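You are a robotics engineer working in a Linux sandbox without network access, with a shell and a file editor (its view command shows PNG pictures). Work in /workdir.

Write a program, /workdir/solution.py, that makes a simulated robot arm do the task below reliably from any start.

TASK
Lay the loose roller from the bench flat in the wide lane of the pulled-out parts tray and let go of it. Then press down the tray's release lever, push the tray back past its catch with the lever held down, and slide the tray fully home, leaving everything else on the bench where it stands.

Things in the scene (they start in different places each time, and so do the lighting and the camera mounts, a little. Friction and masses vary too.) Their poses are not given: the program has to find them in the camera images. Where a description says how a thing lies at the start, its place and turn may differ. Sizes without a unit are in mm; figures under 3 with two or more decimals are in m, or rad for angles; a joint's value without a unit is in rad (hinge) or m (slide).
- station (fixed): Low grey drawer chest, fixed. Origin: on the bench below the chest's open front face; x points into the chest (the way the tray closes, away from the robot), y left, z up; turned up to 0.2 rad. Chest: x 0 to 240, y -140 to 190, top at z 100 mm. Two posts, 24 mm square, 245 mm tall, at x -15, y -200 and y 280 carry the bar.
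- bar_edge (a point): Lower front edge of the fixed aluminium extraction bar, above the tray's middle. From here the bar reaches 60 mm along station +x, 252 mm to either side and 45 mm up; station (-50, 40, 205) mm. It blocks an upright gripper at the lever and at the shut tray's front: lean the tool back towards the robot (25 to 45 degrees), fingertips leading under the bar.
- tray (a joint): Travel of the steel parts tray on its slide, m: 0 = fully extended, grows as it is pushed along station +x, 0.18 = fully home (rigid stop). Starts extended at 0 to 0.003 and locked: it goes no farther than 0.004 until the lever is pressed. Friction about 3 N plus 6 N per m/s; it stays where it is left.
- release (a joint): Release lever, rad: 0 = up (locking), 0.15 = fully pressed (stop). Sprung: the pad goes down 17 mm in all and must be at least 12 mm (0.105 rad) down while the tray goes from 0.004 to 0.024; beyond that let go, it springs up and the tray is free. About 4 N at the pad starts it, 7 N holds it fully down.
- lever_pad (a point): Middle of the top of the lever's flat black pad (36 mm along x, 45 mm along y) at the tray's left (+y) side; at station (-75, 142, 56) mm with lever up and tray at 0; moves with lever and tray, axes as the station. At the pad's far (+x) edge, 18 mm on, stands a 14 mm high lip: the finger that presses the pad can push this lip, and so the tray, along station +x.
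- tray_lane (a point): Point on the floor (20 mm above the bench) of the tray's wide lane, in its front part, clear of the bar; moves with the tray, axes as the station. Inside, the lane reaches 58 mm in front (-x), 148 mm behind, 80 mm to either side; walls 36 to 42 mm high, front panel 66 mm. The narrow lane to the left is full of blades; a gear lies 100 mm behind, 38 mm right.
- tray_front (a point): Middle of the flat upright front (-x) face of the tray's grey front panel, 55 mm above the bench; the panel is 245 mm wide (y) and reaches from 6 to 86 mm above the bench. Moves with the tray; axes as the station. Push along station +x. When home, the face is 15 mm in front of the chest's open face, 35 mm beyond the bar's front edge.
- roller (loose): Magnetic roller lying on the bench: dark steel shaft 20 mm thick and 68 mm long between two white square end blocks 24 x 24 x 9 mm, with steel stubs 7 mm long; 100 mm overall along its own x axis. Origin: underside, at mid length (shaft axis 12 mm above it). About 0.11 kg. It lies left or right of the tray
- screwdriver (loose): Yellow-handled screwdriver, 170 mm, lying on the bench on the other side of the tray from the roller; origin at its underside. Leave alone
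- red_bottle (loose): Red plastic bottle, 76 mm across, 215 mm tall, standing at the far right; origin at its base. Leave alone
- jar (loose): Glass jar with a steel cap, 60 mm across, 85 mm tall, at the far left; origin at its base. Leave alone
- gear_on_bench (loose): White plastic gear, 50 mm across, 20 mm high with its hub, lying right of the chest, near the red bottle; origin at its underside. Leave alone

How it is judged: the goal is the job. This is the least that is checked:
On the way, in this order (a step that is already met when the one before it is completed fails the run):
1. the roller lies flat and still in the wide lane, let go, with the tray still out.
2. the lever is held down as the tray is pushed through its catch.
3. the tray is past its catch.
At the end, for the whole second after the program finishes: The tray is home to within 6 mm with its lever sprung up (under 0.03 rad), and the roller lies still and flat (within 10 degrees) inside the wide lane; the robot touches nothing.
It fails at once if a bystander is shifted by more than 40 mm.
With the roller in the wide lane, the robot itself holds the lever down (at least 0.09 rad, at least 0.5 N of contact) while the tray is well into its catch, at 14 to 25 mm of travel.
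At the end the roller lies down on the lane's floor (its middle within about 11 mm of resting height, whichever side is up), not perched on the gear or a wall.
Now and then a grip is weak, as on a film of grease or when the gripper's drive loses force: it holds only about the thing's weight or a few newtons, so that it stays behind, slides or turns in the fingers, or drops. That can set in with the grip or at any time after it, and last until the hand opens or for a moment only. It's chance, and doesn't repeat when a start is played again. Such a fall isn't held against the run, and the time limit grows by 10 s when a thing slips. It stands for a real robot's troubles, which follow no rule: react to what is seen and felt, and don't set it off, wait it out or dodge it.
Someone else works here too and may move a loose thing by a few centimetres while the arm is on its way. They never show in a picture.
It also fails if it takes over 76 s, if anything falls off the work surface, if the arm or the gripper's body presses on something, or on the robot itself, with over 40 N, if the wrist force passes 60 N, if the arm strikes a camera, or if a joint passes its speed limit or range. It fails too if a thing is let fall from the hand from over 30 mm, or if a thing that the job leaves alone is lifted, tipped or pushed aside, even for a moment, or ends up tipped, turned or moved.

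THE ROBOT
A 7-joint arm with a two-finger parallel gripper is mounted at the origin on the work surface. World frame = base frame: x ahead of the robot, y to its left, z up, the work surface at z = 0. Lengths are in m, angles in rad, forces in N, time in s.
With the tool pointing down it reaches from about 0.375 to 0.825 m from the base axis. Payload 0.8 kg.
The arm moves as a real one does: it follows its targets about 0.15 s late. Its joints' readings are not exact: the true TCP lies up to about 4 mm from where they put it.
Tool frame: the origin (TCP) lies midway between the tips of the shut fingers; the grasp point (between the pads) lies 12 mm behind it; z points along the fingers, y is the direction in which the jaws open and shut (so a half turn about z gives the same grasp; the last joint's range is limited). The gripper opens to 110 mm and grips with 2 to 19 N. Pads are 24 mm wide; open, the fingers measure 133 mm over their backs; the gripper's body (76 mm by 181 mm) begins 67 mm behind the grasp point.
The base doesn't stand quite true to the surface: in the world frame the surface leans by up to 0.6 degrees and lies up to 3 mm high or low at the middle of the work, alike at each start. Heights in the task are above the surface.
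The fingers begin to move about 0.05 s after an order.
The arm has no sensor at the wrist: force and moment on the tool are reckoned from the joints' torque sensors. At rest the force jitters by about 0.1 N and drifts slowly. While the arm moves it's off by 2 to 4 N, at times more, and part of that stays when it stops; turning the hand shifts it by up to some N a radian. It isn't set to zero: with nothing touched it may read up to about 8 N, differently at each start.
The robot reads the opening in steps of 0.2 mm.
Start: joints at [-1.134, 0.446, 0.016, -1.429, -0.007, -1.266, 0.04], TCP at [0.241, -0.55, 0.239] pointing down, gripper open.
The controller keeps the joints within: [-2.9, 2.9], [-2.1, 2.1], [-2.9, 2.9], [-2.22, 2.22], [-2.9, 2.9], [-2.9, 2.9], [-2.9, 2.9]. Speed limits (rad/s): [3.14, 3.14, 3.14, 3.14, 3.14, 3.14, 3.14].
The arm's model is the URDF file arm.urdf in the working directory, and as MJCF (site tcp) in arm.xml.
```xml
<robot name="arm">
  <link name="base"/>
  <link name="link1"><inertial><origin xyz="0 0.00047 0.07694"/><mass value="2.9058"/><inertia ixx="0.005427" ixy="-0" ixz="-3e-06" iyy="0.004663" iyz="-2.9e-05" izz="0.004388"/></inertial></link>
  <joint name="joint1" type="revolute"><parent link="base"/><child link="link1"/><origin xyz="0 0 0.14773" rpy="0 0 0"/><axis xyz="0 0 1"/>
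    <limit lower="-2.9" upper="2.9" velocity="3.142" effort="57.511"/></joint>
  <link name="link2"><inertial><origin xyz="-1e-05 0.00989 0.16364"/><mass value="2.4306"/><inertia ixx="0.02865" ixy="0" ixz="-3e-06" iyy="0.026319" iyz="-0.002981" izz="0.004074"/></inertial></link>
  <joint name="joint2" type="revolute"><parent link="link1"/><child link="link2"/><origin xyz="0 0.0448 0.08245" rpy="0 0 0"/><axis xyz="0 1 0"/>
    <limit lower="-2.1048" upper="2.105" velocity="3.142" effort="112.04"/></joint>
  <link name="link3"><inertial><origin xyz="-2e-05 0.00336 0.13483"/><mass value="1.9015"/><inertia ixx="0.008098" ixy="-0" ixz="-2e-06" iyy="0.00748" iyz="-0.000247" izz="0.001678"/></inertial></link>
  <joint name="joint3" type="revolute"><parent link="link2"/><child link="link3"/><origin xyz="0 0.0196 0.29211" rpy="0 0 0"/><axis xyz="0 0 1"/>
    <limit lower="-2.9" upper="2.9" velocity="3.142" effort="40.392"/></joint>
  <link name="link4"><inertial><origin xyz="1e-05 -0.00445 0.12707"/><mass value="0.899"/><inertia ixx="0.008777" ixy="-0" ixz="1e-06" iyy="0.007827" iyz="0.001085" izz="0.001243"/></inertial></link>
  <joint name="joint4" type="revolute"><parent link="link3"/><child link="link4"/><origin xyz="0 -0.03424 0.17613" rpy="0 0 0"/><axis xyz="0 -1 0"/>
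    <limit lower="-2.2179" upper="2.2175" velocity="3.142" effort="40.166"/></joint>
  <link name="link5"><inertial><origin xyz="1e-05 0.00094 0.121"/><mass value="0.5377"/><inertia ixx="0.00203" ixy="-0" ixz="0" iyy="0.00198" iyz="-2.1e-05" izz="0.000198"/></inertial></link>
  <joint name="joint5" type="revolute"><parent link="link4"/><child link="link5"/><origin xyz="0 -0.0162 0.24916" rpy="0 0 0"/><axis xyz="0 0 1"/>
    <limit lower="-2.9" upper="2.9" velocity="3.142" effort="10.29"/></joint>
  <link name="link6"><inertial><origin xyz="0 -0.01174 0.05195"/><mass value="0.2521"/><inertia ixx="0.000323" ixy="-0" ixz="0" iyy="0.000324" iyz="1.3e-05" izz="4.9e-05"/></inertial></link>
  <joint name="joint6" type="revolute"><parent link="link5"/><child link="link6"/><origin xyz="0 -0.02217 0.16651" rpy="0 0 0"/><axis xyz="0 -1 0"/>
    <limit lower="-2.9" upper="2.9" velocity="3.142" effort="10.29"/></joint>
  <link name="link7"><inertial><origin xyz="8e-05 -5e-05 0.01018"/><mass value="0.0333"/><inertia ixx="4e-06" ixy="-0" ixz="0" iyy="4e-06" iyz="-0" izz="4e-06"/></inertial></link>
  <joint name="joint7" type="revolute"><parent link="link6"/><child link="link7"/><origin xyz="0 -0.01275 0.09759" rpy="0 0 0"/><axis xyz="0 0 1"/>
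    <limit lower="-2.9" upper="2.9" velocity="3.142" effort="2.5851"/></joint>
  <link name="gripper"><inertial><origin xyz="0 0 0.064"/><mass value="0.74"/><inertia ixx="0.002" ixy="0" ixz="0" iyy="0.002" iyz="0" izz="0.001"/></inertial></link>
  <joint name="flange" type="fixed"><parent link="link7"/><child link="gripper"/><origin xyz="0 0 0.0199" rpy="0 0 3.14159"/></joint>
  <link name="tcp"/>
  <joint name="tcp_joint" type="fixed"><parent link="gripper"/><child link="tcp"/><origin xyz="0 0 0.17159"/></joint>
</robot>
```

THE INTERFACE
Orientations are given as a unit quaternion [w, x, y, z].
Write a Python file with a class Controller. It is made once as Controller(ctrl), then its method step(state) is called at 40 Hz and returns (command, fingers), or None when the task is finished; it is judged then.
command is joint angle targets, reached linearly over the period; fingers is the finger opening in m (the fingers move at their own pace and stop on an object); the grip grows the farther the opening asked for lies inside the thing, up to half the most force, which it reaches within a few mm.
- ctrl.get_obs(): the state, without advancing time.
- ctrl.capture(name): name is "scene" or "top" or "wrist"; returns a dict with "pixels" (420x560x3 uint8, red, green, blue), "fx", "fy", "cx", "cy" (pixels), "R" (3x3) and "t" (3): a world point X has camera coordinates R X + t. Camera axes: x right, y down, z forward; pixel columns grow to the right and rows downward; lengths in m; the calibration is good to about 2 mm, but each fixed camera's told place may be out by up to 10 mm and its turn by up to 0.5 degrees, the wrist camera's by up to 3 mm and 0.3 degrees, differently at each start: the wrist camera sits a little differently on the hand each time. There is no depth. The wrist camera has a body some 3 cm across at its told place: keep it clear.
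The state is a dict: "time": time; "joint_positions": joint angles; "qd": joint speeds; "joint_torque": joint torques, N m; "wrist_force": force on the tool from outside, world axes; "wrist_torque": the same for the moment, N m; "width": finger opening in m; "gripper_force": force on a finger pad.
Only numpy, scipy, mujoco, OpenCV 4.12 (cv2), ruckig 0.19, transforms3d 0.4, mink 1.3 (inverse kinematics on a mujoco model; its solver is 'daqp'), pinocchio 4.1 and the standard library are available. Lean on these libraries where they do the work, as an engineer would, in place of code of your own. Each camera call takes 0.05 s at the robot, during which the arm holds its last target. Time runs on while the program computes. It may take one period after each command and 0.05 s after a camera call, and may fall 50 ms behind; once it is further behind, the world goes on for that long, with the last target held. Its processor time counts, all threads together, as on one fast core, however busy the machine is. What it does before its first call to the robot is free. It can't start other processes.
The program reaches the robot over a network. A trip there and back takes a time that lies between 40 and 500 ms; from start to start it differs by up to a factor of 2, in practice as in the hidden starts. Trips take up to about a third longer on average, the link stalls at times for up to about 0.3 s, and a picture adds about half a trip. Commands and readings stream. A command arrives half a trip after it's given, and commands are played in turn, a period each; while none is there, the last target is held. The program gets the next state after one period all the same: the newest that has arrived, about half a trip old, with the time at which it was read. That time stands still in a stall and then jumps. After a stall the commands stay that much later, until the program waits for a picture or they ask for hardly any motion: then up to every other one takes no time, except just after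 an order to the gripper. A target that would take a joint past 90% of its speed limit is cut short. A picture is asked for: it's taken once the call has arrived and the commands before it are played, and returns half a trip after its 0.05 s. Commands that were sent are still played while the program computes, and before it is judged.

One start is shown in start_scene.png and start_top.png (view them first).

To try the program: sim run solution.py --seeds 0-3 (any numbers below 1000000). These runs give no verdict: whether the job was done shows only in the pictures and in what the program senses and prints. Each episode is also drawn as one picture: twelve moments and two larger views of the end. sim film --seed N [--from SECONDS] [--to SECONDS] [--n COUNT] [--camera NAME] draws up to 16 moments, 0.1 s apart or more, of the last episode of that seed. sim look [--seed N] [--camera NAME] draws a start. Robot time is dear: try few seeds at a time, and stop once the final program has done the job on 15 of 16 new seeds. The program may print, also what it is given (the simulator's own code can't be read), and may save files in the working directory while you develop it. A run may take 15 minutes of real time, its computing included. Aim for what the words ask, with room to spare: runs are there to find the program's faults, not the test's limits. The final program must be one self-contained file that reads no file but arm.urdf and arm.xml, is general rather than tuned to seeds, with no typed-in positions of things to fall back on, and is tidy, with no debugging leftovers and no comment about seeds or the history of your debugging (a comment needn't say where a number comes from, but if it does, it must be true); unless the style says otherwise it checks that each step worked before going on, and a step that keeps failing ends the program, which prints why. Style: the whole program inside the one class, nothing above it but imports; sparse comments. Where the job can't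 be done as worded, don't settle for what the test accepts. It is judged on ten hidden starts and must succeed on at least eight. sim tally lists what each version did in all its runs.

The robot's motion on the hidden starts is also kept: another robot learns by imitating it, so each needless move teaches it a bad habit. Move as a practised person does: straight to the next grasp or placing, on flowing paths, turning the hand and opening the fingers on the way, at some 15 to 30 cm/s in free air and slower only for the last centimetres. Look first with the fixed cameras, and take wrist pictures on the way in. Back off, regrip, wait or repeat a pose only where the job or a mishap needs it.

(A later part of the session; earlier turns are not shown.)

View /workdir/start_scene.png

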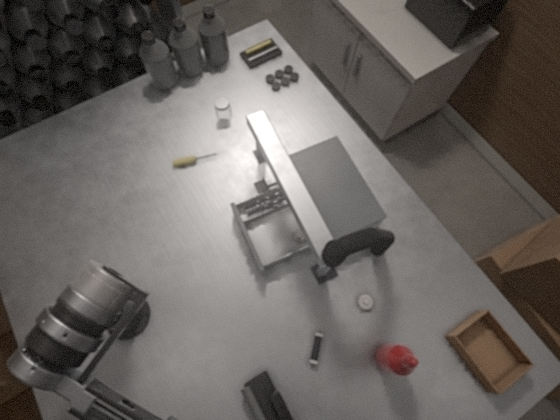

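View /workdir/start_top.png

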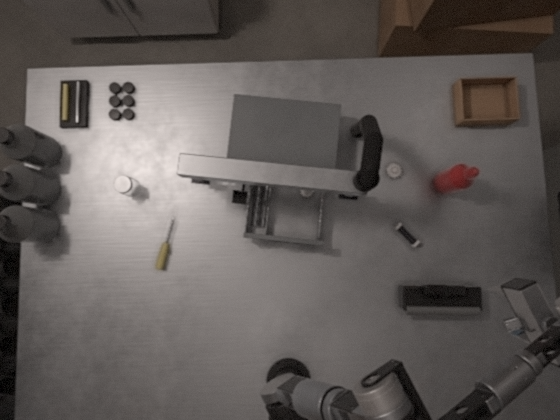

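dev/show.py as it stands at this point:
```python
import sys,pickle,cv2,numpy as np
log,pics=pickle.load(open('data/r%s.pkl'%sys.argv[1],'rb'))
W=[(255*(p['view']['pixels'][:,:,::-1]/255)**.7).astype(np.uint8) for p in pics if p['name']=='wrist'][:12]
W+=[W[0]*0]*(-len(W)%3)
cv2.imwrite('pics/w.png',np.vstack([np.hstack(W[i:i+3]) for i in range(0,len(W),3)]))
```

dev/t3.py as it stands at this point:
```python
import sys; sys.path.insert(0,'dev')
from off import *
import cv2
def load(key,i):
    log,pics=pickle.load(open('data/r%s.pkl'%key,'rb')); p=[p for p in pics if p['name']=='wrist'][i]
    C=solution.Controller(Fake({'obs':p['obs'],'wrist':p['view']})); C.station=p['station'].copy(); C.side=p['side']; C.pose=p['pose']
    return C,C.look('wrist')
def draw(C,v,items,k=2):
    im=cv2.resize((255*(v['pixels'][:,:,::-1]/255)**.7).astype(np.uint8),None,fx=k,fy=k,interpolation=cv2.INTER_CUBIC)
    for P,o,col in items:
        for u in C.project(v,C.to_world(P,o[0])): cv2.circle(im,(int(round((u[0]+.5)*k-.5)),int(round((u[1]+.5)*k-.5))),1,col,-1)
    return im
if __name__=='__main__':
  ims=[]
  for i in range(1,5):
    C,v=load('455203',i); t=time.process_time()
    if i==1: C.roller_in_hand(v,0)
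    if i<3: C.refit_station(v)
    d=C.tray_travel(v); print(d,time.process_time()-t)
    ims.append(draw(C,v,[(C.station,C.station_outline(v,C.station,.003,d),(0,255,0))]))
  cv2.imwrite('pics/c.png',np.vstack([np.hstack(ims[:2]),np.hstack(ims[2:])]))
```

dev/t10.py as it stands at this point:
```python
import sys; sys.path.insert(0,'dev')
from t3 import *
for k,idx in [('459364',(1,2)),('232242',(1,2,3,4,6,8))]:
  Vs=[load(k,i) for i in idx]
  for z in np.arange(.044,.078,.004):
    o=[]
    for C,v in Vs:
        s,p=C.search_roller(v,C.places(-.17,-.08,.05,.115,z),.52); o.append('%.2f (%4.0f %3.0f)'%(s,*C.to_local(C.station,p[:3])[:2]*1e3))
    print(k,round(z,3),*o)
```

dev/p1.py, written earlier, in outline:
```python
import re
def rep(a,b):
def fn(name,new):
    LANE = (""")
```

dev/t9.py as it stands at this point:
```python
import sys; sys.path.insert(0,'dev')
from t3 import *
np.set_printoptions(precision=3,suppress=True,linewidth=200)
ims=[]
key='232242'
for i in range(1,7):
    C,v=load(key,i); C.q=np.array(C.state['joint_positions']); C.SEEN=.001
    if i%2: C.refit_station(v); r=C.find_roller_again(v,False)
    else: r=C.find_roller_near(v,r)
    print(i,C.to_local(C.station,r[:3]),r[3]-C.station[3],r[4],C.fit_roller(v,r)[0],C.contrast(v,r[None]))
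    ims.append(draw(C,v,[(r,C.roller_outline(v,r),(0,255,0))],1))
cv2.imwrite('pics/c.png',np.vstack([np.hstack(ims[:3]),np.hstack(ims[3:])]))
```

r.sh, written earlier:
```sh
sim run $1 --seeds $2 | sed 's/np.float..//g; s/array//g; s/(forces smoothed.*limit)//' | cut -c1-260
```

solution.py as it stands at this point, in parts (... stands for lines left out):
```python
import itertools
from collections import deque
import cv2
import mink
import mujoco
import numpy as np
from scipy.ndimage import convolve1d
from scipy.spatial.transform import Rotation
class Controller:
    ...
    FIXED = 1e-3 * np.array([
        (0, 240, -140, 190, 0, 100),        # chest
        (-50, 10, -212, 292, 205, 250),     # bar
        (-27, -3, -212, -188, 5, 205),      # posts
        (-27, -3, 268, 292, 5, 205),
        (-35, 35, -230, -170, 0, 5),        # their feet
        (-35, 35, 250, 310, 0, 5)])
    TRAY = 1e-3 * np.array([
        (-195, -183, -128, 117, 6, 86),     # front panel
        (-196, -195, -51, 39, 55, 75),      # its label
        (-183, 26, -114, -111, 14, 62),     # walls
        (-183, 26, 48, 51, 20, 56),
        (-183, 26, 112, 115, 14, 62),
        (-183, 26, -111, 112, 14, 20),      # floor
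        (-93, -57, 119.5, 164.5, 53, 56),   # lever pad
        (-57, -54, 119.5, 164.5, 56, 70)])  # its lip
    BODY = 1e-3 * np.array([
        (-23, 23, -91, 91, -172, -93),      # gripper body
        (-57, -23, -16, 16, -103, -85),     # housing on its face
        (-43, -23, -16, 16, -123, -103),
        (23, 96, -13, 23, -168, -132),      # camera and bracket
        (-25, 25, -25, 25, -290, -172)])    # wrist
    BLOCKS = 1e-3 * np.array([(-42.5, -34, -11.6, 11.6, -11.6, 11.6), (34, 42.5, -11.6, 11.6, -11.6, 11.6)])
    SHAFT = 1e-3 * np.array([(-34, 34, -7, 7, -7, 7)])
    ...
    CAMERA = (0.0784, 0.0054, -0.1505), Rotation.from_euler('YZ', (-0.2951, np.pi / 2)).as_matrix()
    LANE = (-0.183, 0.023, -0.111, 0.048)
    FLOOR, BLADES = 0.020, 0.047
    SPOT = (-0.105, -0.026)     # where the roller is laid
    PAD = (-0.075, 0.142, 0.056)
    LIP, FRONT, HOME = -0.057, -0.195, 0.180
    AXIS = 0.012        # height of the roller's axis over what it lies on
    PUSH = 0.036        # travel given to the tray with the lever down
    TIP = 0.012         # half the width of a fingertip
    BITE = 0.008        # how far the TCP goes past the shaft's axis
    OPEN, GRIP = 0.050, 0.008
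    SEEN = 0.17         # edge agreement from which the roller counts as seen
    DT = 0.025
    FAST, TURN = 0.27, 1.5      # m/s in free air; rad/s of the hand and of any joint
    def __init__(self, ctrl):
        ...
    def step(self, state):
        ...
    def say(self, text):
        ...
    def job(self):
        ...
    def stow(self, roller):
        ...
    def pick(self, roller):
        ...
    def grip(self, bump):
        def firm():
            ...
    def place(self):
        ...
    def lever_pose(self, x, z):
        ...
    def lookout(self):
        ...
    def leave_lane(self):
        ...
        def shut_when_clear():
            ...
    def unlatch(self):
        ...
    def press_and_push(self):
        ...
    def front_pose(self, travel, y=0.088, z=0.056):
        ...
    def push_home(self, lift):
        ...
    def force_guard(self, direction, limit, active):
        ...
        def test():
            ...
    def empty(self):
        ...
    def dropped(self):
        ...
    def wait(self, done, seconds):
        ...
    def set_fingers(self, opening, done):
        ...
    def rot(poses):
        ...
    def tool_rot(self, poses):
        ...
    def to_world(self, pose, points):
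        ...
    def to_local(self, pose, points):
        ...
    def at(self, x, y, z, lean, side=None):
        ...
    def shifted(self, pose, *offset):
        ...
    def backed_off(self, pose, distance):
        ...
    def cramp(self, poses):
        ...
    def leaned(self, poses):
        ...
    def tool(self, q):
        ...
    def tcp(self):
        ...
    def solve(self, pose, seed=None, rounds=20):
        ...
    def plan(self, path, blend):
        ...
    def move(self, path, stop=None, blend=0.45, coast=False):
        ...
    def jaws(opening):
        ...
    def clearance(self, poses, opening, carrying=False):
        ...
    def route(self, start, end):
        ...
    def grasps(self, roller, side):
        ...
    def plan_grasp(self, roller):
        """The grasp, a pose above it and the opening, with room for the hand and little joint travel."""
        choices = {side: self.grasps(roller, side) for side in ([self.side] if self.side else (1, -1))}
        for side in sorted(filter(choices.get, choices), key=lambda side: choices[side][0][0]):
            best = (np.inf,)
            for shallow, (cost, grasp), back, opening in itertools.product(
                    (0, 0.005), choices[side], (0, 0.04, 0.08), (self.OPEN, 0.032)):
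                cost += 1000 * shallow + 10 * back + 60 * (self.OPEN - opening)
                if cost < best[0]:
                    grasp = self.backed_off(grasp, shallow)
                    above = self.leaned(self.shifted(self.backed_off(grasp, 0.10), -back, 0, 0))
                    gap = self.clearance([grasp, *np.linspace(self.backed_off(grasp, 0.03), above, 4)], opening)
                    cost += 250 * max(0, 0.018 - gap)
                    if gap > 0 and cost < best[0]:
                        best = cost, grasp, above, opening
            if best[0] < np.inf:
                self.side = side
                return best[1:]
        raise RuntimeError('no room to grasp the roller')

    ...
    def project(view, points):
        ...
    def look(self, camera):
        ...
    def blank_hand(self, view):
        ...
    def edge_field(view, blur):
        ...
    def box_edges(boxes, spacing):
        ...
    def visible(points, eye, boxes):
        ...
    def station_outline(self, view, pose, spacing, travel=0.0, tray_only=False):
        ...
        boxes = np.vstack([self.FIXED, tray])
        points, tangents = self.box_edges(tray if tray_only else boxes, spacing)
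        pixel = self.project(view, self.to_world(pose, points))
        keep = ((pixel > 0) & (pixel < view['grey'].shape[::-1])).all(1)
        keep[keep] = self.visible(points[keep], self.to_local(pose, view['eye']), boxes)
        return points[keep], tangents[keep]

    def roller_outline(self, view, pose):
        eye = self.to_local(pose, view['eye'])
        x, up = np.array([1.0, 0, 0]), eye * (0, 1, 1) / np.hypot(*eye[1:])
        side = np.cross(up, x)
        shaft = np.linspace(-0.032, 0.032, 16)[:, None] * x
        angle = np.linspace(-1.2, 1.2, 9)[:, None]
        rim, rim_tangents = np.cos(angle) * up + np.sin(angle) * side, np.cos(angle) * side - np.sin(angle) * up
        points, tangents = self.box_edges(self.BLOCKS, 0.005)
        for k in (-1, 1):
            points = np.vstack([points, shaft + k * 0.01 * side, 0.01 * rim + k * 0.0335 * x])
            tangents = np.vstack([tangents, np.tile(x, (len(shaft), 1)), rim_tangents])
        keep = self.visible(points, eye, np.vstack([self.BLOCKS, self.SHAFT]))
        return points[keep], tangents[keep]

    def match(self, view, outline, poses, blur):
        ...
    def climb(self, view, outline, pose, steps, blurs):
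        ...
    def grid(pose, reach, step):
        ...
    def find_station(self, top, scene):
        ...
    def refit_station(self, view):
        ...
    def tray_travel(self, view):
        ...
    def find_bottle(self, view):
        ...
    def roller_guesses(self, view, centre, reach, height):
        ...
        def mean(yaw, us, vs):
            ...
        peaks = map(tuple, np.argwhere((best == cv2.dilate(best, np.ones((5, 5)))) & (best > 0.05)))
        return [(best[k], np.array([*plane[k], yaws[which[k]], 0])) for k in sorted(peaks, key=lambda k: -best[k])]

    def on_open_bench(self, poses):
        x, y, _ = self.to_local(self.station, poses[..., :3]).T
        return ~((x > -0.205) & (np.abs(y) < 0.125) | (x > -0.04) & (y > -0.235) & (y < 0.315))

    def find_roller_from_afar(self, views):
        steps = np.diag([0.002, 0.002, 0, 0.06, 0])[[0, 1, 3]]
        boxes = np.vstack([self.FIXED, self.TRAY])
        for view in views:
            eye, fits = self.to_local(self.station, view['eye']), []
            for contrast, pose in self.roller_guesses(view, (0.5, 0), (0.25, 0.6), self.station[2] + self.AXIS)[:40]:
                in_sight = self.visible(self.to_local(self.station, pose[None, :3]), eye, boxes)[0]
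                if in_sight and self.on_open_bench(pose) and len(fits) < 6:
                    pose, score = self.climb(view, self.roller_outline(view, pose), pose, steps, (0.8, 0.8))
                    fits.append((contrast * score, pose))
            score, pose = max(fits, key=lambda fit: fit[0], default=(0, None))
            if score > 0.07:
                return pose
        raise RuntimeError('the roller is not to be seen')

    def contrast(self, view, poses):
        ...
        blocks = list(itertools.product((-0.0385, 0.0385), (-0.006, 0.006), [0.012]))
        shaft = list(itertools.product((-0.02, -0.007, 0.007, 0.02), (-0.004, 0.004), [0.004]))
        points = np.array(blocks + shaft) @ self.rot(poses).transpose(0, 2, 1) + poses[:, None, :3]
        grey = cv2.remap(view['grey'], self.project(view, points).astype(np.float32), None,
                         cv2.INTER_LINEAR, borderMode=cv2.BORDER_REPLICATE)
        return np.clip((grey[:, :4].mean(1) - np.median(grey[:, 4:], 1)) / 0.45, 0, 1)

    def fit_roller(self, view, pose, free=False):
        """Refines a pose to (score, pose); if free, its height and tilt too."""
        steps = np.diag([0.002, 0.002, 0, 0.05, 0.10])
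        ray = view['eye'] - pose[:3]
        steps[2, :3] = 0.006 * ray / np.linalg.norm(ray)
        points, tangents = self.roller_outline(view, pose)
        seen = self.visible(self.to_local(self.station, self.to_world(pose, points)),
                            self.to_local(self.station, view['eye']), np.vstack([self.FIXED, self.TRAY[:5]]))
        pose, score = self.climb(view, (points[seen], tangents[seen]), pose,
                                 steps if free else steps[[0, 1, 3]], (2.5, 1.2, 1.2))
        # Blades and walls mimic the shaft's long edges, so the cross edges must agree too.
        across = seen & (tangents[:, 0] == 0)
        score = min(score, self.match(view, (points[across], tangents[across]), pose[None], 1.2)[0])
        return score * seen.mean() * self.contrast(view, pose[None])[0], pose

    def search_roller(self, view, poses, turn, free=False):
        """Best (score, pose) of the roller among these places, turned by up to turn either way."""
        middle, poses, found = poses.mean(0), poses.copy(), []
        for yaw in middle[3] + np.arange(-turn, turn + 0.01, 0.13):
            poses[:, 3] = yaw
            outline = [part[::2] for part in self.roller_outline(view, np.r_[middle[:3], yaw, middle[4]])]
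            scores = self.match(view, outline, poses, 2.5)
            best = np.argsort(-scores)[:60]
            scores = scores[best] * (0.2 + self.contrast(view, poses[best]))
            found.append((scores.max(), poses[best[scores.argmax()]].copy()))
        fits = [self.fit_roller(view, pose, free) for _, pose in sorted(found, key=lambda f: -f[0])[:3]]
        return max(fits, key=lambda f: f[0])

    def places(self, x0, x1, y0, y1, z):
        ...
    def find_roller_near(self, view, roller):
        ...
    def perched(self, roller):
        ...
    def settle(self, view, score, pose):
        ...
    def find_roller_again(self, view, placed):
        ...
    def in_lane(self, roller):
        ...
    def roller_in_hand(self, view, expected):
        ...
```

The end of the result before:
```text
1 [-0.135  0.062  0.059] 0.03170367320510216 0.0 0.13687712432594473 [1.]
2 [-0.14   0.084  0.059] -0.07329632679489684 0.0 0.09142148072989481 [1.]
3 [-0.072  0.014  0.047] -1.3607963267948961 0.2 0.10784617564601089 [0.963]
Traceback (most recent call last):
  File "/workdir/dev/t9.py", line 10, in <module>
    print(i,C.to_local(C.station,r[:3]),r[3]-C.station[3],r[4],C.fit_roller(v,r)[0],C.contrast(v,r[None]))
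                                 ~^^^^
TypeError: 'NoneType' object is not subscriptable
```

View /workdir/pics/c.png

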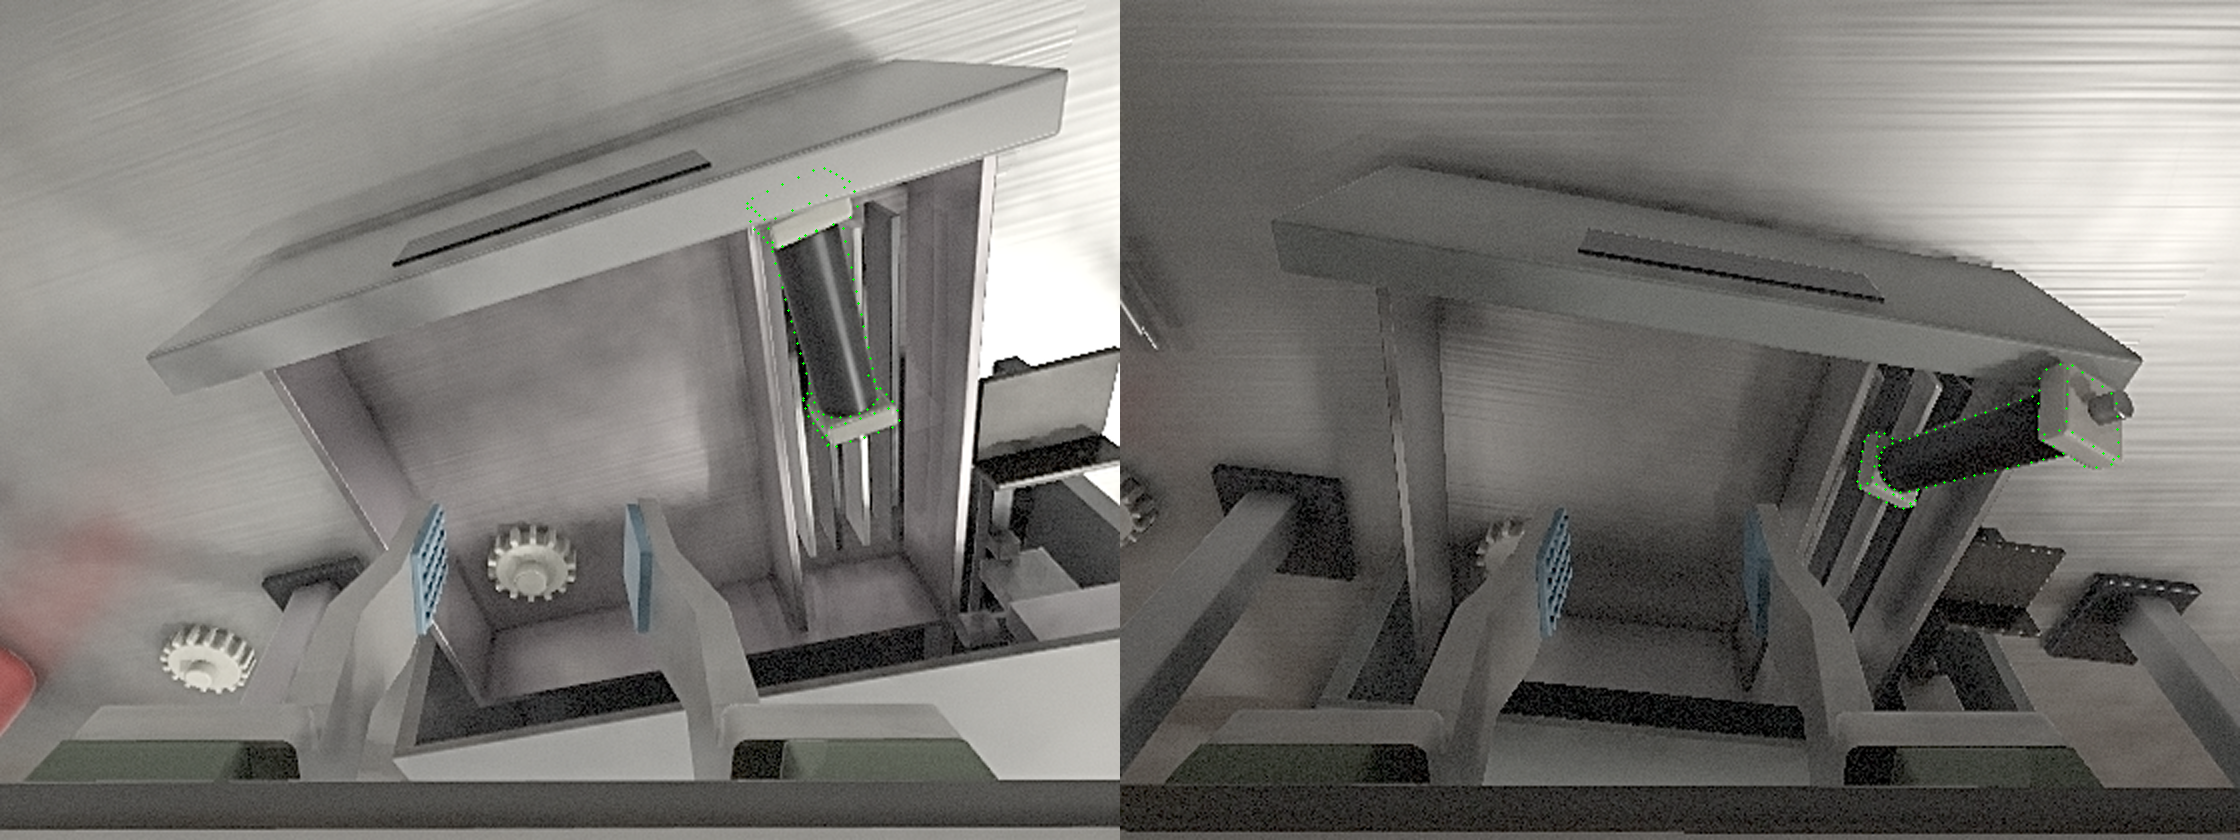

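```bash
cd /workdir && python dev/show.py 232242
```

View /workdir/pics/w.png

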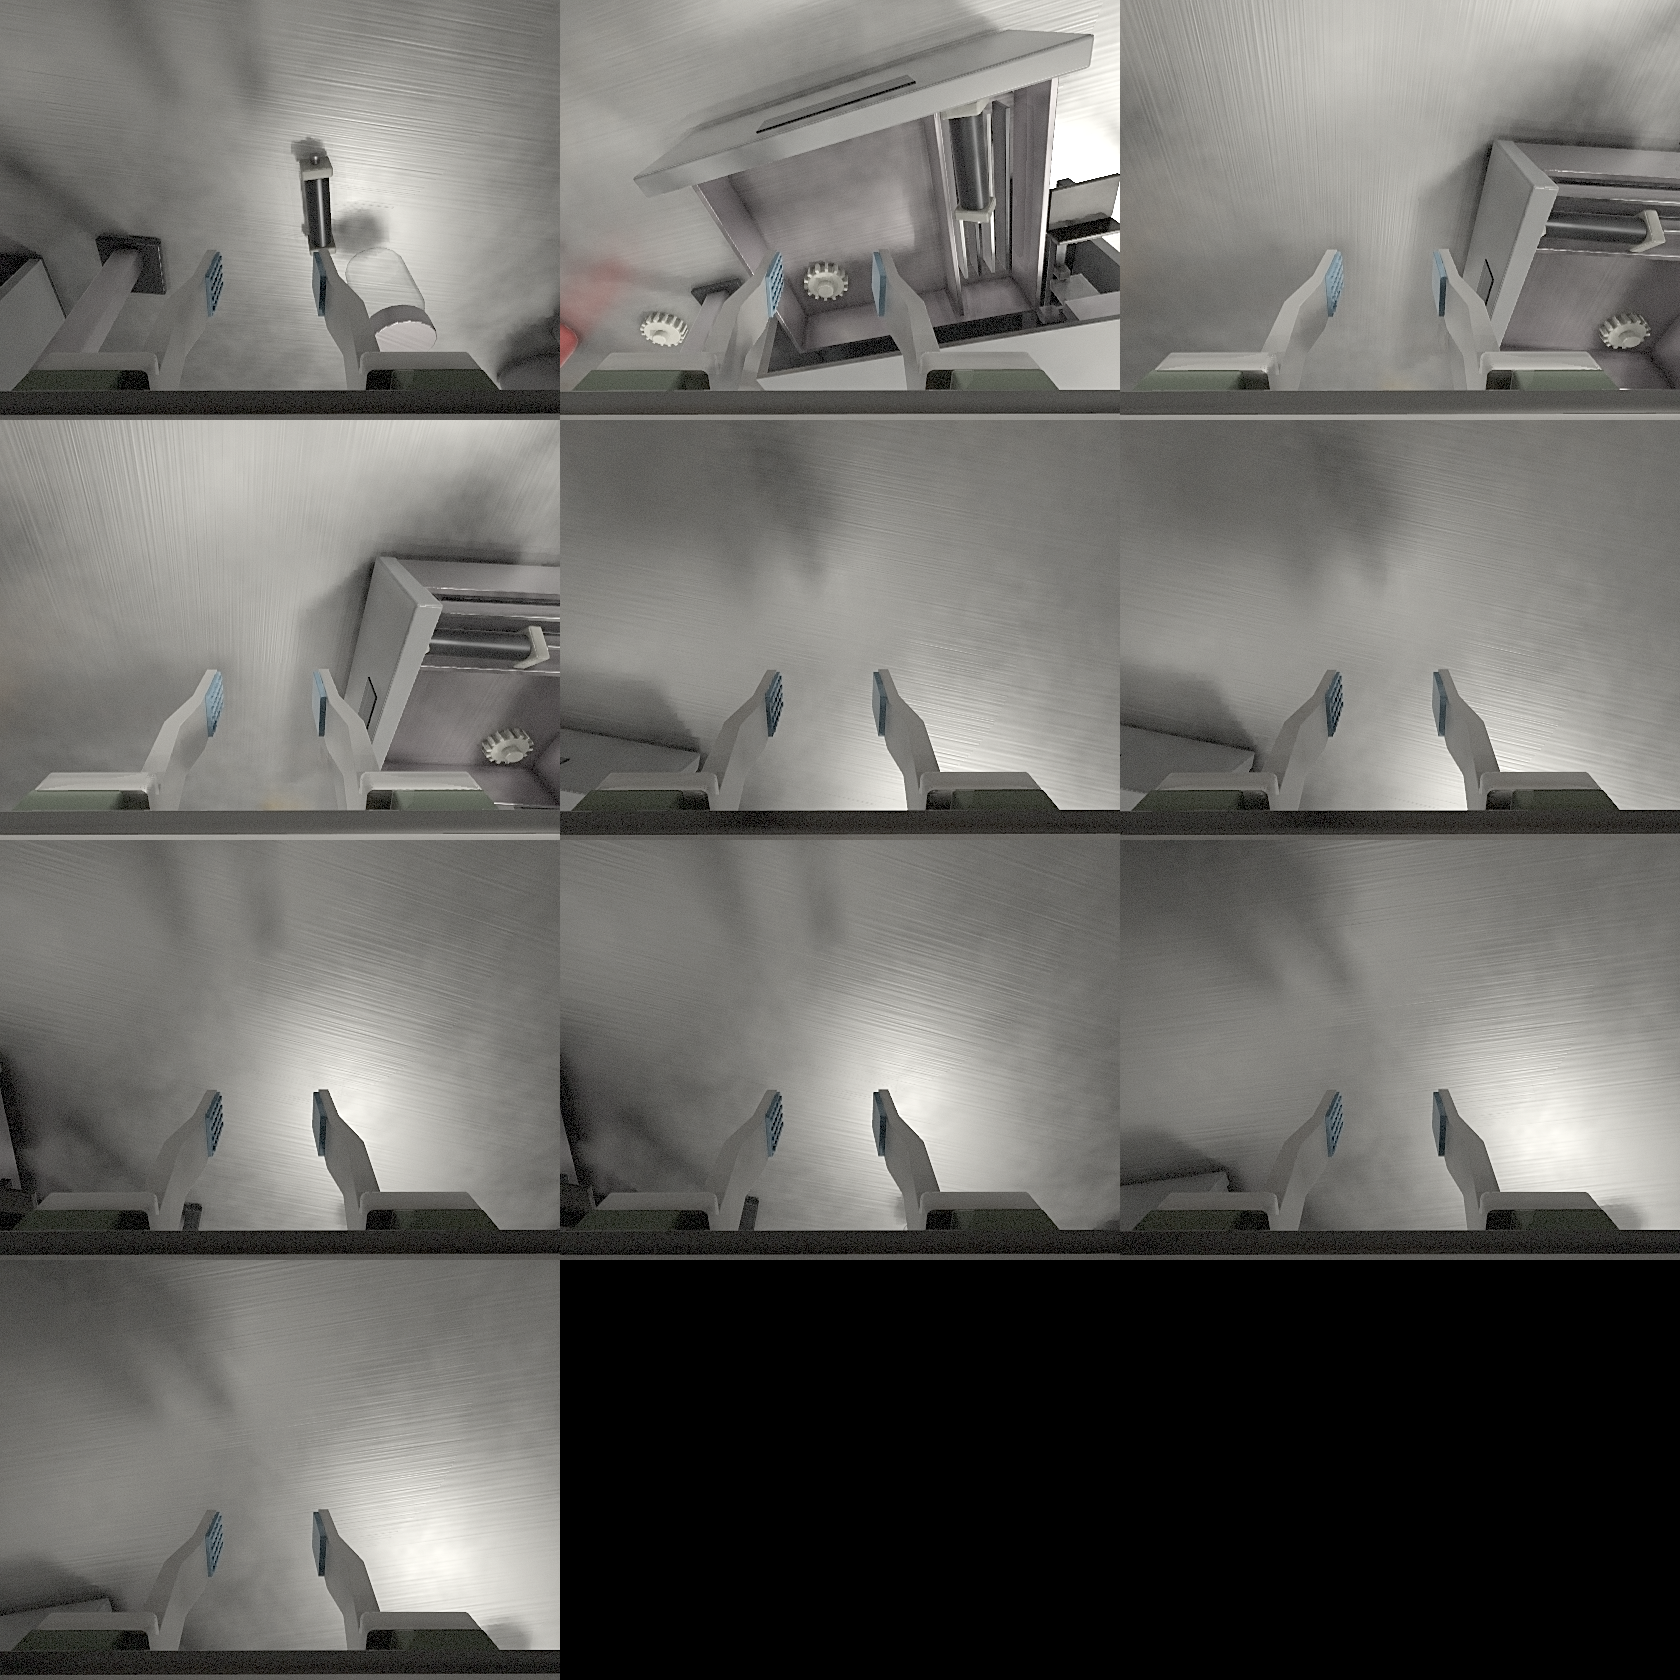

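```bash
cd /workdir && cat > dev/t10.py <<'E'
import sys; sys.path.insert(0,'dev')
from t3 import *
import glob
np.set_printoptions(precision=3,suppress=True,linewidth=200)
ims=[]
for f in sorted(glob.glob('data/r*.pkl')):
  log,pics=pickle.load(open(f,'rb'))
  for p in pics[2:]:
    if p['name']=='wrist': continue
    C=solution.Controller(Fake({'obs':p['obs'],p['name']:p['view']})); C.station=p['station'].copy(); v=C.look(p['name'])
    try: r=C.find_roller_from_afar([v]); it=[(r,C.roller_outline(v,r),(0,255,0))]
    except RuntimeError: r=None; it=[]
    print(f,p['name'],r,C.tcp(),v['eye']); ims.append(draw(C,v,it,1))
ims+=[ims[0]*0]*(-len(ims)%3)
cv2.imwrite('pics/c.png',np.vstack([np.hstack(ims[i:i+3]) for i in range(0,len(ims),3)]))
E
python dev/t10.py
```

View /workdir/pics/c.png

```text
data/r232242.pkl top [ 0.348 -0.008  0.009 -1.497  0.   ] [ 0.501 -0.074  0.115] [ 0.431 -0.013  1.32 ]
data/r232242.pkl top [0.299 0.168 0.01  0.235 0.   ] [0.347 0.017 0.098] [ 0.431 -0.013  1.32 ]
data/r232242.pkl top [0.365 0.304 0.01  0.259 0.   ] [0.325 0.174 0.098] [ 0.431 -0.013  1.32 ]
data/r232242.pkl top [ 0.328  0.248  0.01  -0.155  0.   ] [0.348 0.299 0.1  ] [ 0.431 -0.013  1.32 ]
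data/r232242.pkl top [0.302 0.374 0.01  0.944 0.   ] [0.333 0.247 0.102] [ 0.431 -0.013  1.32 ]
```

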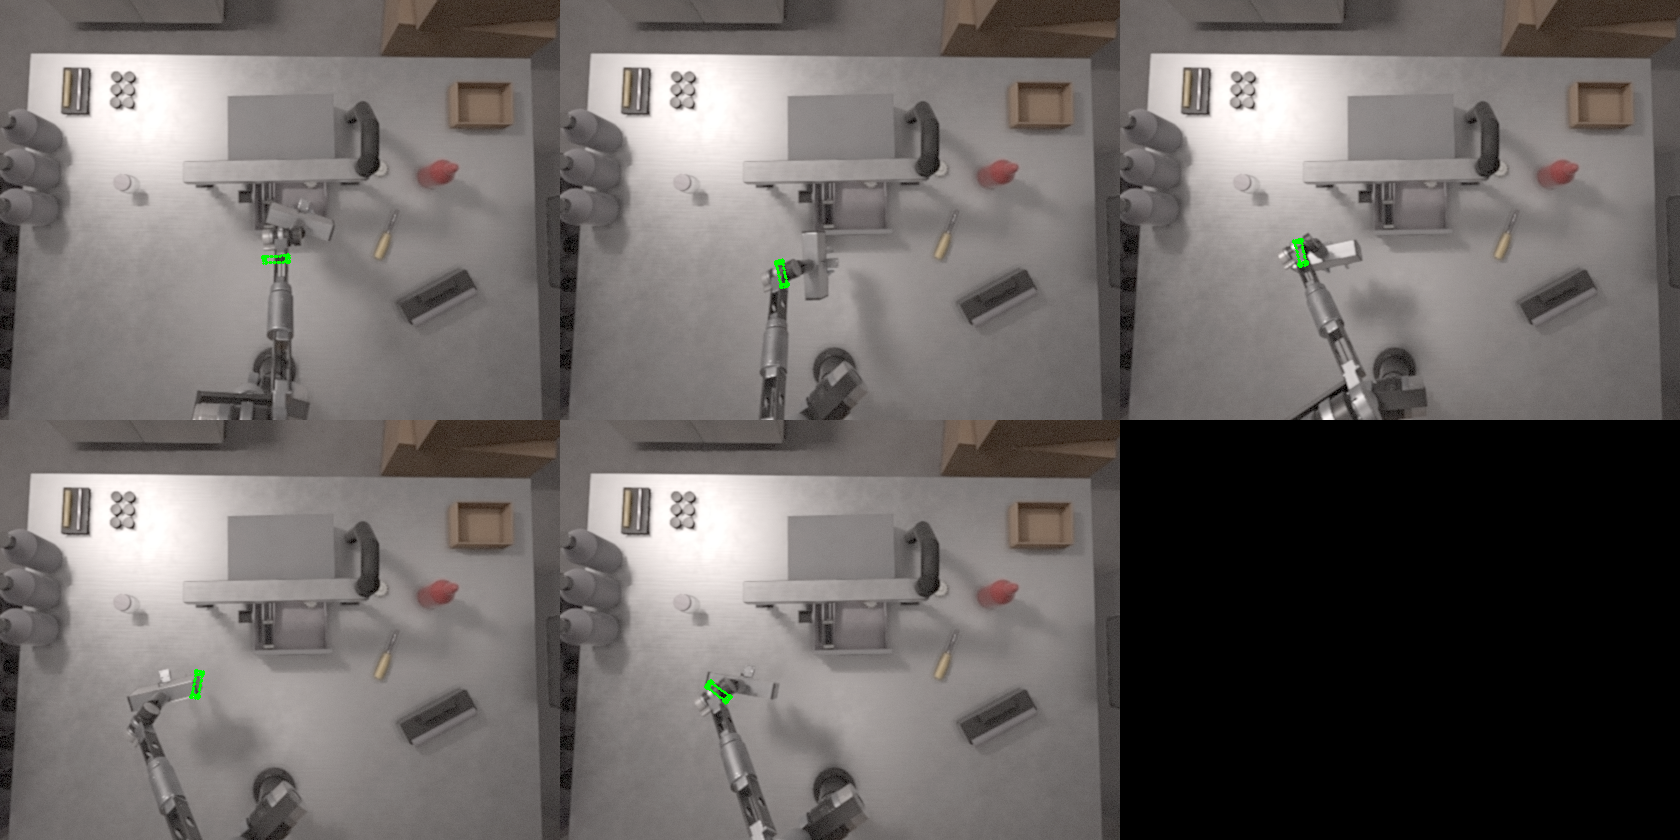

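```bash
cd /workdir && python - <<'E'
import sys; sys.path.insert(0,'dev')
import p1
p1.rep("""    def find_roller_from_afar(self, views):""","""    def behind_arm(self, view, point):
        position, turn = self.tool(self.state['joint_positions'])
        joints = self.arm.data.xpos
        parts = np.vstack([*np.linspace(joints[:-1], joints[1:], 8), self.hand_points @ turn.T + position])
        ray = (point - view['eye']) / np.linalg.norm(point - view['eye'])
        return np.linalg.norm(np.cross(parts - view['eye'], ray), axis=1).min() < 0.05

    def find_roller_from_afar(self, views):""")
p1.rep("""                if in_sight and self.on_open_bench(pose) and len(fits) < 6:""","""                if len(fits) < 6 and in_sight and self.on_open_bench(pose) and not self.behind_arm(view, pose[:3]):""")
p1.rep("""self.station[2] + self.AXIS)[:40]:""","""self.station[2] + self.AXIS)[:80]:""")
p1.rep("""    def roller_outline(self, view, pose):
        eye = self.to_local(pose, view['eye'])
""","""    def roller_outline(self, view, pose, roll=0):
        rolled = Rotation.from_euler('x', roll).as_matrix()
        eye = self.to_local(pose, view['eye']) @ rolled
""")
p1.rep("""np.vstack([self.BLOCKS, self.SHAFT]))
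        return points[keep], tangents[keep]""","""np.vstack([self.BLOCKS, self.SHAFT]))
        return points[keep] @ rolled.T, tangents[keep] @ rolled.T""")
p1.rep("def fit_roller(self, view, pose, free=False):","def fit_roller(self, view, pose, free=False, roll=0):")
p1.rep("points, tangents = self.roller_outline(view, pose)\n","points, tangents = self.roller_outline(view, pose, roll)\n")
p1.rep("""        fits = [self.fit_roller(view, pose, free) for _, pose in sorted(found, key=lambda f: -f[0])[:3]]
""","""        rolls = (0, 0.5, -0.5) if on_blades else (0,)
        fits = [self.fit_roller(view, pose, free, roll)
                for _, pose in sorted(found, key=lambda f: -f[0])[:3] for roll in rolls]
""".replace("on_blades","middle[2] - self.station[2] > self.BLADES"))
open('solution.py','w').write(p1.s)
E
python dev/t10.py
cat > dev/t9.py <<'E'
import sys; sys.path.insert(0,'dev')
from t3 import *
np.set_printoptions(precision=3,suppress=True,linewidth=200)
ims=[]
key='232242'
for i in range(1,4):
    C,v=load(key,i); C.q=np.array(C.state['joint_positions']); C.SEEN=.001; C.refit_station(v)
    sr=C.search_roller
    def spy(*a,**k):
        r=sr(*a,**k); print('   ',round(r[0],3),C.to_local(C.station,r[1][:3]),r[1][3:]); return r
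    C.search_roller=spy; t=time.process_time()
    r=C.find_roller_again(v,False)
    print(i,C.to_local(C.station,r[:3]),r[3]-C.station[3],r[4],time.process_time()-t)
    ims.append(draw(C,v,[(r,C.roller_outline(v,r),(0,255,0))],1))
cv2.imwrite('pics/d.png',np.hstack(ims))
E
python dev/t9.py
```

```text
data/r232242.pkl top None [ 0.501 -0.074  0.115] [ 0.431 -0.013  1.32 ]
data/r232242.pkl top None [0.347 0.017 0.098] [ 0.431 -0.013  1.32 ]
data/r232242.pkl top None [0.325 0.174 0.098] [ 0.431 -0.013  1.32 ]
data/r232242.pkl top None [0.348 0.299 0.1  ] [ 0.431 -0.013  1.32 ]
data/r232242.pkl top None [0.333 0.247 0.102] [ 0.431 -0.013  1.32 ]
    0.082 [-0.032  0.022  0.032] [1.494 0.   ]
    0.105 [-0.047 -0.184  0.012] [-1.229  0.   ]
    0.275 [-0.135  0.068  0.059] [0.051 0.   ]
    0.216 [-0.146  0.063  0.072] [0.039 0.   ]
    0.251 [-0.12   0.071  0.049] [ 0.146 -0.3  ]
    0.26 [-0.13   0.068  0.058] [ 0.111 -0.2  ]
    0.08 [-0.142 -0.107  0.05 ] [-0.034 -0.15 ]
1 [-0.135  0.068  0.059] 0.019203673205102162 0.0 0.9200241739999999
    0.044 [-0.041 -0.013  0.032] [-1.498  0.   ]
    0.041 [-0.146  0.128  0.012] [0.742 0.   ]
    0.158 [-0.135  0.067  0.059] [0.08 0.  ]
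    0.166 [-0.152  0.092  0.072] [-0.223  0.   ]
    0.168 [-0.128  0.085  0.055] [-0.273 -0.35 ]
    0.129 [-0.123  0.059  0.048] [0.097 0.05 ]
    0.122 [-0.072  0.014  0.048] [-1.313  0.2  ]
2 [-0.135  0.067  0.059] 0.03170367320510198 0.0 1.033216076
    0.03 [-0.122  0.016  0.032] [0.068 0.   ]
    0.041 [-0.149  0.132  0.012] [0.908 0.   ]
    0.144 [-0.134  0.067  0.059] [0.09 0.  ]
    0.126 [-0.148  0.076  0.072] [0.115 0.   ]
    0.24 [-0.125  0.085  0.055] [-0.342 -0.45 ]
    0.177 [-0.138  0.089  0.072] [-0.07  0.3 ]
    0.119 [-0.072  0.014  0.047] [-1.315  0.2  ]
3 [-0.125  0.085  0.055] -0.38829632679489706 -0.45 1.0595907579999997
```

```bash
cd /workdir && python - <<'E'
import sys; sys.path.insert(0,'dev')
import p1
p1.rep("""                    if gap > 0 and cost < best[0]:
""","""                    if gap > 0 and cost < best[0] and self.clearance(grasp, 0.032) > 0:
""")
open('solution.py','w').write(p1.s)
E
python - <<'E'
import sys; sys.path.insert(0,'dev')
from t3 import *
np.set_printoptions(precision=3,suppress=True,linewidth=200)
C,v=load('232242',1); C.q=np.array(C.state['joint_positions']); C.refit_station(v)
r=C.find_roller_again(v,False)
try:
    g,a,o=C.plan_grasp(r); print('plan',C.to_local(C.station,g[:3]),g[3:],o)
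except Exception as e: print(e)
for c,g in C.grasps(r,C.side): print(round(c,2),C.to_local(C.station,g[:3]),g[3:],[[round(float(C.clearance(C.backed_off(g,b),o)),4) for o in (.05,.032,.026)] for b in (0,.005,.006)])
# first pictures of every logged start: the far search must be unchanged
import glob,importlib.util
sp=importlib.util.spec_from_file_location('old','dev/bak_a.py'); old=importlib.util.module_from_spec(sp); sp.loader.exec_module(old)
for f in sorted(glob.glob('data/r*.pkl')):
    log,pics=pickle.load(open(f,'rb')); out=[]
    for M in (old,solution):
        C=M.Controller(Fake({'obs':pics[0]['obs'],'top':pics[0]['view'],'scene':pics[1]['view']})); vs=C.look('top'),C.look('scene'); C.find_station(*vs); t=time.process_time(); out.append(C.find_roller_from_afar(vs))
    print(f,out[1],np.abs(out[0]-out[1]).max(),round(time.process_time()-t,3))
E
```

```text
plan [-0.133  0.068  0.051] [6.335 0.253] 0.05
-2.51 [-0.133  0.068  0.051] [6.335 0.253] [[0.0053, 0.0002, 0.0], [0.0056, 0.0004, 0.0], [0.0056, 0.0004, 0.0]]
-1.82 [-0.134  0.068  0.051] [6.335 0.14 ] [[0.0053, 0.0002, 0.0], [0.0054, 0.0004, 0.0], [0.0056, 0.0004, 0.0]]
-0.9 [-0.135  0.068  0.051] [6.335 0.   ] [[0.0053, 0.0003, 0.0], [0.0054, 0.0003, 0.0], [0.0055, 0.001, 0.001]]
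5.89 [-0.138  0.067  0.051] [3.193 0.28 ] [[0.0046, 0.0003, 0.0], [0.0, 0.0, 0.0], [0.0, 0.0, 0.0]]
6.28 [-0.137  0.067  0.051] [3.193 0.14 ] [[0.0, 0.0, 0.0], [0.0, 0.0, 0.0], [0.0, 0.0, 0.0]]
6.72 [-0.135  0.068  0.051] [3.193 0.   ] [[0.0, 0.0, 0.0], [0.0, 0.0, 0.0], [0.0, 0.0, 0.0]]
data/r186314.pkl [0.413 0.421 0.012 0.753 0.   ] 0.0 0.026
data/r232242.pkl [0.53  0.378 0.012 0.175 0.   ] 0.0 0.027
data/r399320.pkl [ 0.475 -0.245  0.012  0.145  0.   ] 0.0 0.026
data/r455203.pkl [ 0.5   -0.28   0.012  0.055  0.   ] 0.0 0.026
data/r458984.pkl [ 0.505 -0.234  0.012 -0.115  0.   ] 0.0 0.025
data/r459364.pkl [0.555 0.364 0.012 0.415 0.   ] 0.0 0.027
data/r494996.pkl [0.446 0.304 0.012 0.668 0.   ] 0.0 0.026
data/r521849.pkl [ 0.456 -0.259  0.012  0.175  0.   ] 0.0 0.026
data/r522993.pkl [0.52  0.317 0.012 0.055 0.   ] 0.0 0.026
data/r595856.pkl [ 0.383 -0.268  0.012 -0.524  0.   ] 0.0 0.026
data/r616873.pkl [ 0.497 -0.236  0.012  0.175  0.   ] 0.0 0.025
data/r689361.pkl [ 0.537  0.262  0.012 -0.319  0.   ] 0.0 0.025
```

```bash
cd /workdir && python - <<'E'
import sys; sys.path.insert(0,'dev')
import p1
p1.rep("""                    if gap > 0 and cost < best[0] and self.clearance(grasp, 0.032) > 0:
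""","""                    if gap > 0 and cost < best[0] and all(self.clearance(grasp, w) > 0 for w in (0.026, 0.032)):
""")
p1.rep("(0, 0.005), choices","(0, 0.006), choices")
open('solution.py','w').write(p1.s)
E
timeout 900 python dev/mc.py 40 | grep -v '^[0-9]*  {' && bash dev/r.sh dev/drop2.py 3
```

```text
34 no room to grasp the roller {'gap': 0.026, 'T': 1.675, 'v': 1.286, 'acc': 5.785, 'err': 0.0, 'trav': 2.649, 'q3': 0.165, 'side': 1.0, 'oe': 0.004} accT 0.175 at 1.6 [-0.046 -0.47   0.1  ] 0.28 S [ 0.59   0.077 -0.103] R [-0.03 -0.45] 0.8
gap [0.008 0.008 0.012 0.013 0.026]
T [ 1.675 14.33  15.212 16.978 17.425]
v [1.033 1.06  1.5   1.5   1.5  ]
acc [ 5.56   5.92   6.726  9.949 10.73 ]
err [0.    0.001 0.001 0.003 0.004]
trav [ 2.649 14.643 18.738 22.944 24.702]
q3 [0.165 0.304 0.521 0.913 1.018]
side [-1. -1.  1.  1.  1.]
oe [0.004 0.011 0.016 0.03  0.047]
seed 3: ran (28.59 s, 1.47 s of it while the program computed)
  peaks : {'wrist_N': 28.58, 'joint_speed': 0.3}; upsets: ['roller was moved 25 mm at 3.7 s']
  printed:
    FAULT at [-0.122  0.17   0.109]
      9.3 s  the roller slipped out
     20.4 s  the roller lies in the lane
     22.9 s  the tray is past its catch
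     27.3 s  the tray is home, seen at 180 mm
    log 232242 slow steps [0.23, 0.05, 1.02, 0.07, 0.06, 0.06]
seed 3 drawn, picture: /workdir/pics/film_40_3.png
1 run
```

```bash
cd /workdir && python - <<'E'
import sys; sys.path.insert(0,'dev')
from t3 import *
import glob
for f in sorted(glob.glob('data/r*.pkl')):
    key=f[6:-4]; log,pics=pickle.load(open(f,'rb')); W=[p for p in pics if p['name']=='wrist']
    for i,p in enumerate(W):
        if p['obs']['width']<.012 and p['travel']==0:
            C,v=load(key,i); C.refit_station(v); C.SEEN=.001; sc=[]; sr=C.search_roller
            def spy(*a,**k):
                r=sr(*a,**k); sc.append(round(float(r[0]),2)); return r
            C.search_roller=spy; r=C.find_roller_again(v,False); print(key,i,sc,C.in_lane(r)); break
E
python - <<'E'
import re,ast
s=open('/workdir/solution.py').read()
t=ast.parse(s); print([type(n).__name__ for n in t.body], len(s.splitlines()), max(map(len,s.splitlines())))
c=t.body[-1]
names=[n.name for n in c.body if isinstance(n,ast.FunctionDef)]+[x.id for n in c.body if isinstance(n,ast.Assign) for x in ast.walk(n.targets[0]) if isinstance(x,ast.Name)]
print('unused',[n for n in names if not re.search(r'self\.%s\b'%n,s)])
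print(re.findall(r'#.*',s))
E
```

```text
186314 4 [0.41, 0.11, 0.1, 0.15, 0.23, 0.15, 0.43] True
232242 4 [0.37, 0.16, 0.12, 0.04, 0.41, 0.2, 0.4] True
399320 4 [0.45, 0.11, 0.15, 0.13, 0.21, 0.11, 0.27] True
455203 2 [0.4, 0.06, 0.12, 0.17, 0.22, 0.22, 0.46] True
458984 2 [0.3, 0.1, 0.11, 0.16, 0.1, 0.16, 0.16] True
459364 4 [0.35, 0.09, 0.06, 0.09, 0.09, 0.2, 0.42] True
494996 2 [0.42, 0.09, 0.14, 0.12, 0.19, 0.17, 0.31] True
521849 2 [0.35, 0.0, 0.11, 0.11, 0.19, 0.16, 0.41] True
522993 4 [0.36, 0.08, 0.12, 0.16, 0.43, 0.22, 0.42] True
595856 2 [0.4, 0.17, 0.08, 0.17, 0.42, 0.27, 0.43] True
616873 1 [0.27, 0.08, 0.11, 0.12, 0.18, 0.16, 0.35] True
689361 4 [0.41, 0.18, 0.04, 0.13, 0.43, 0.09, 0.44] True
['Import', 'ImportFrom', 'Import', 'Import', 'Import', 'Import', 'ImportFrom', 'ImportFrom', 'ClassDef'] 818 119
unused ['__init__', 'step']
['# chest', '# bar', '# posts', '# their feet', '# front panel', '# its label', '# walls', '# floor', '# lever pad', '# its lip', '# gripper body', '# housing on its face', '# camera and bracket', '# wrist', '# Place and turn of the wrist camera in the tool frame.', '# where the roller is laid', "# height of the roller's axis over what it lies on", '# travel given to the tray with the lever down', '# half the width of a fingertip', "# how far the TCP goes past the shaft's axis", '# edge agreement from which the roller counts as seen', '# m/s in free air; rad/s of the hand and of any joint', '# which way the wrist is wound to bring its camera round', '# The job', '# A roller that has turned in the fingers lands on its low end and pivots flat about it.', '# Straight up off the pad, or the fingers would drag the tray back.', "# round the panel's end", '# Feeling', '# Frames', '# Moving', '# The targets run ahead of the arm: take them back to where it is.', "# a turning hand can't lean out of the elbow's way: stay high", '# Seeing', '# Edge directions as doubled angles: blind to polarity, and noise averages out.', '# from the carriages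 down it is all gripper', "# Blades and walls mimic the shaft's long edges, so the cross edges must agree too."]
```

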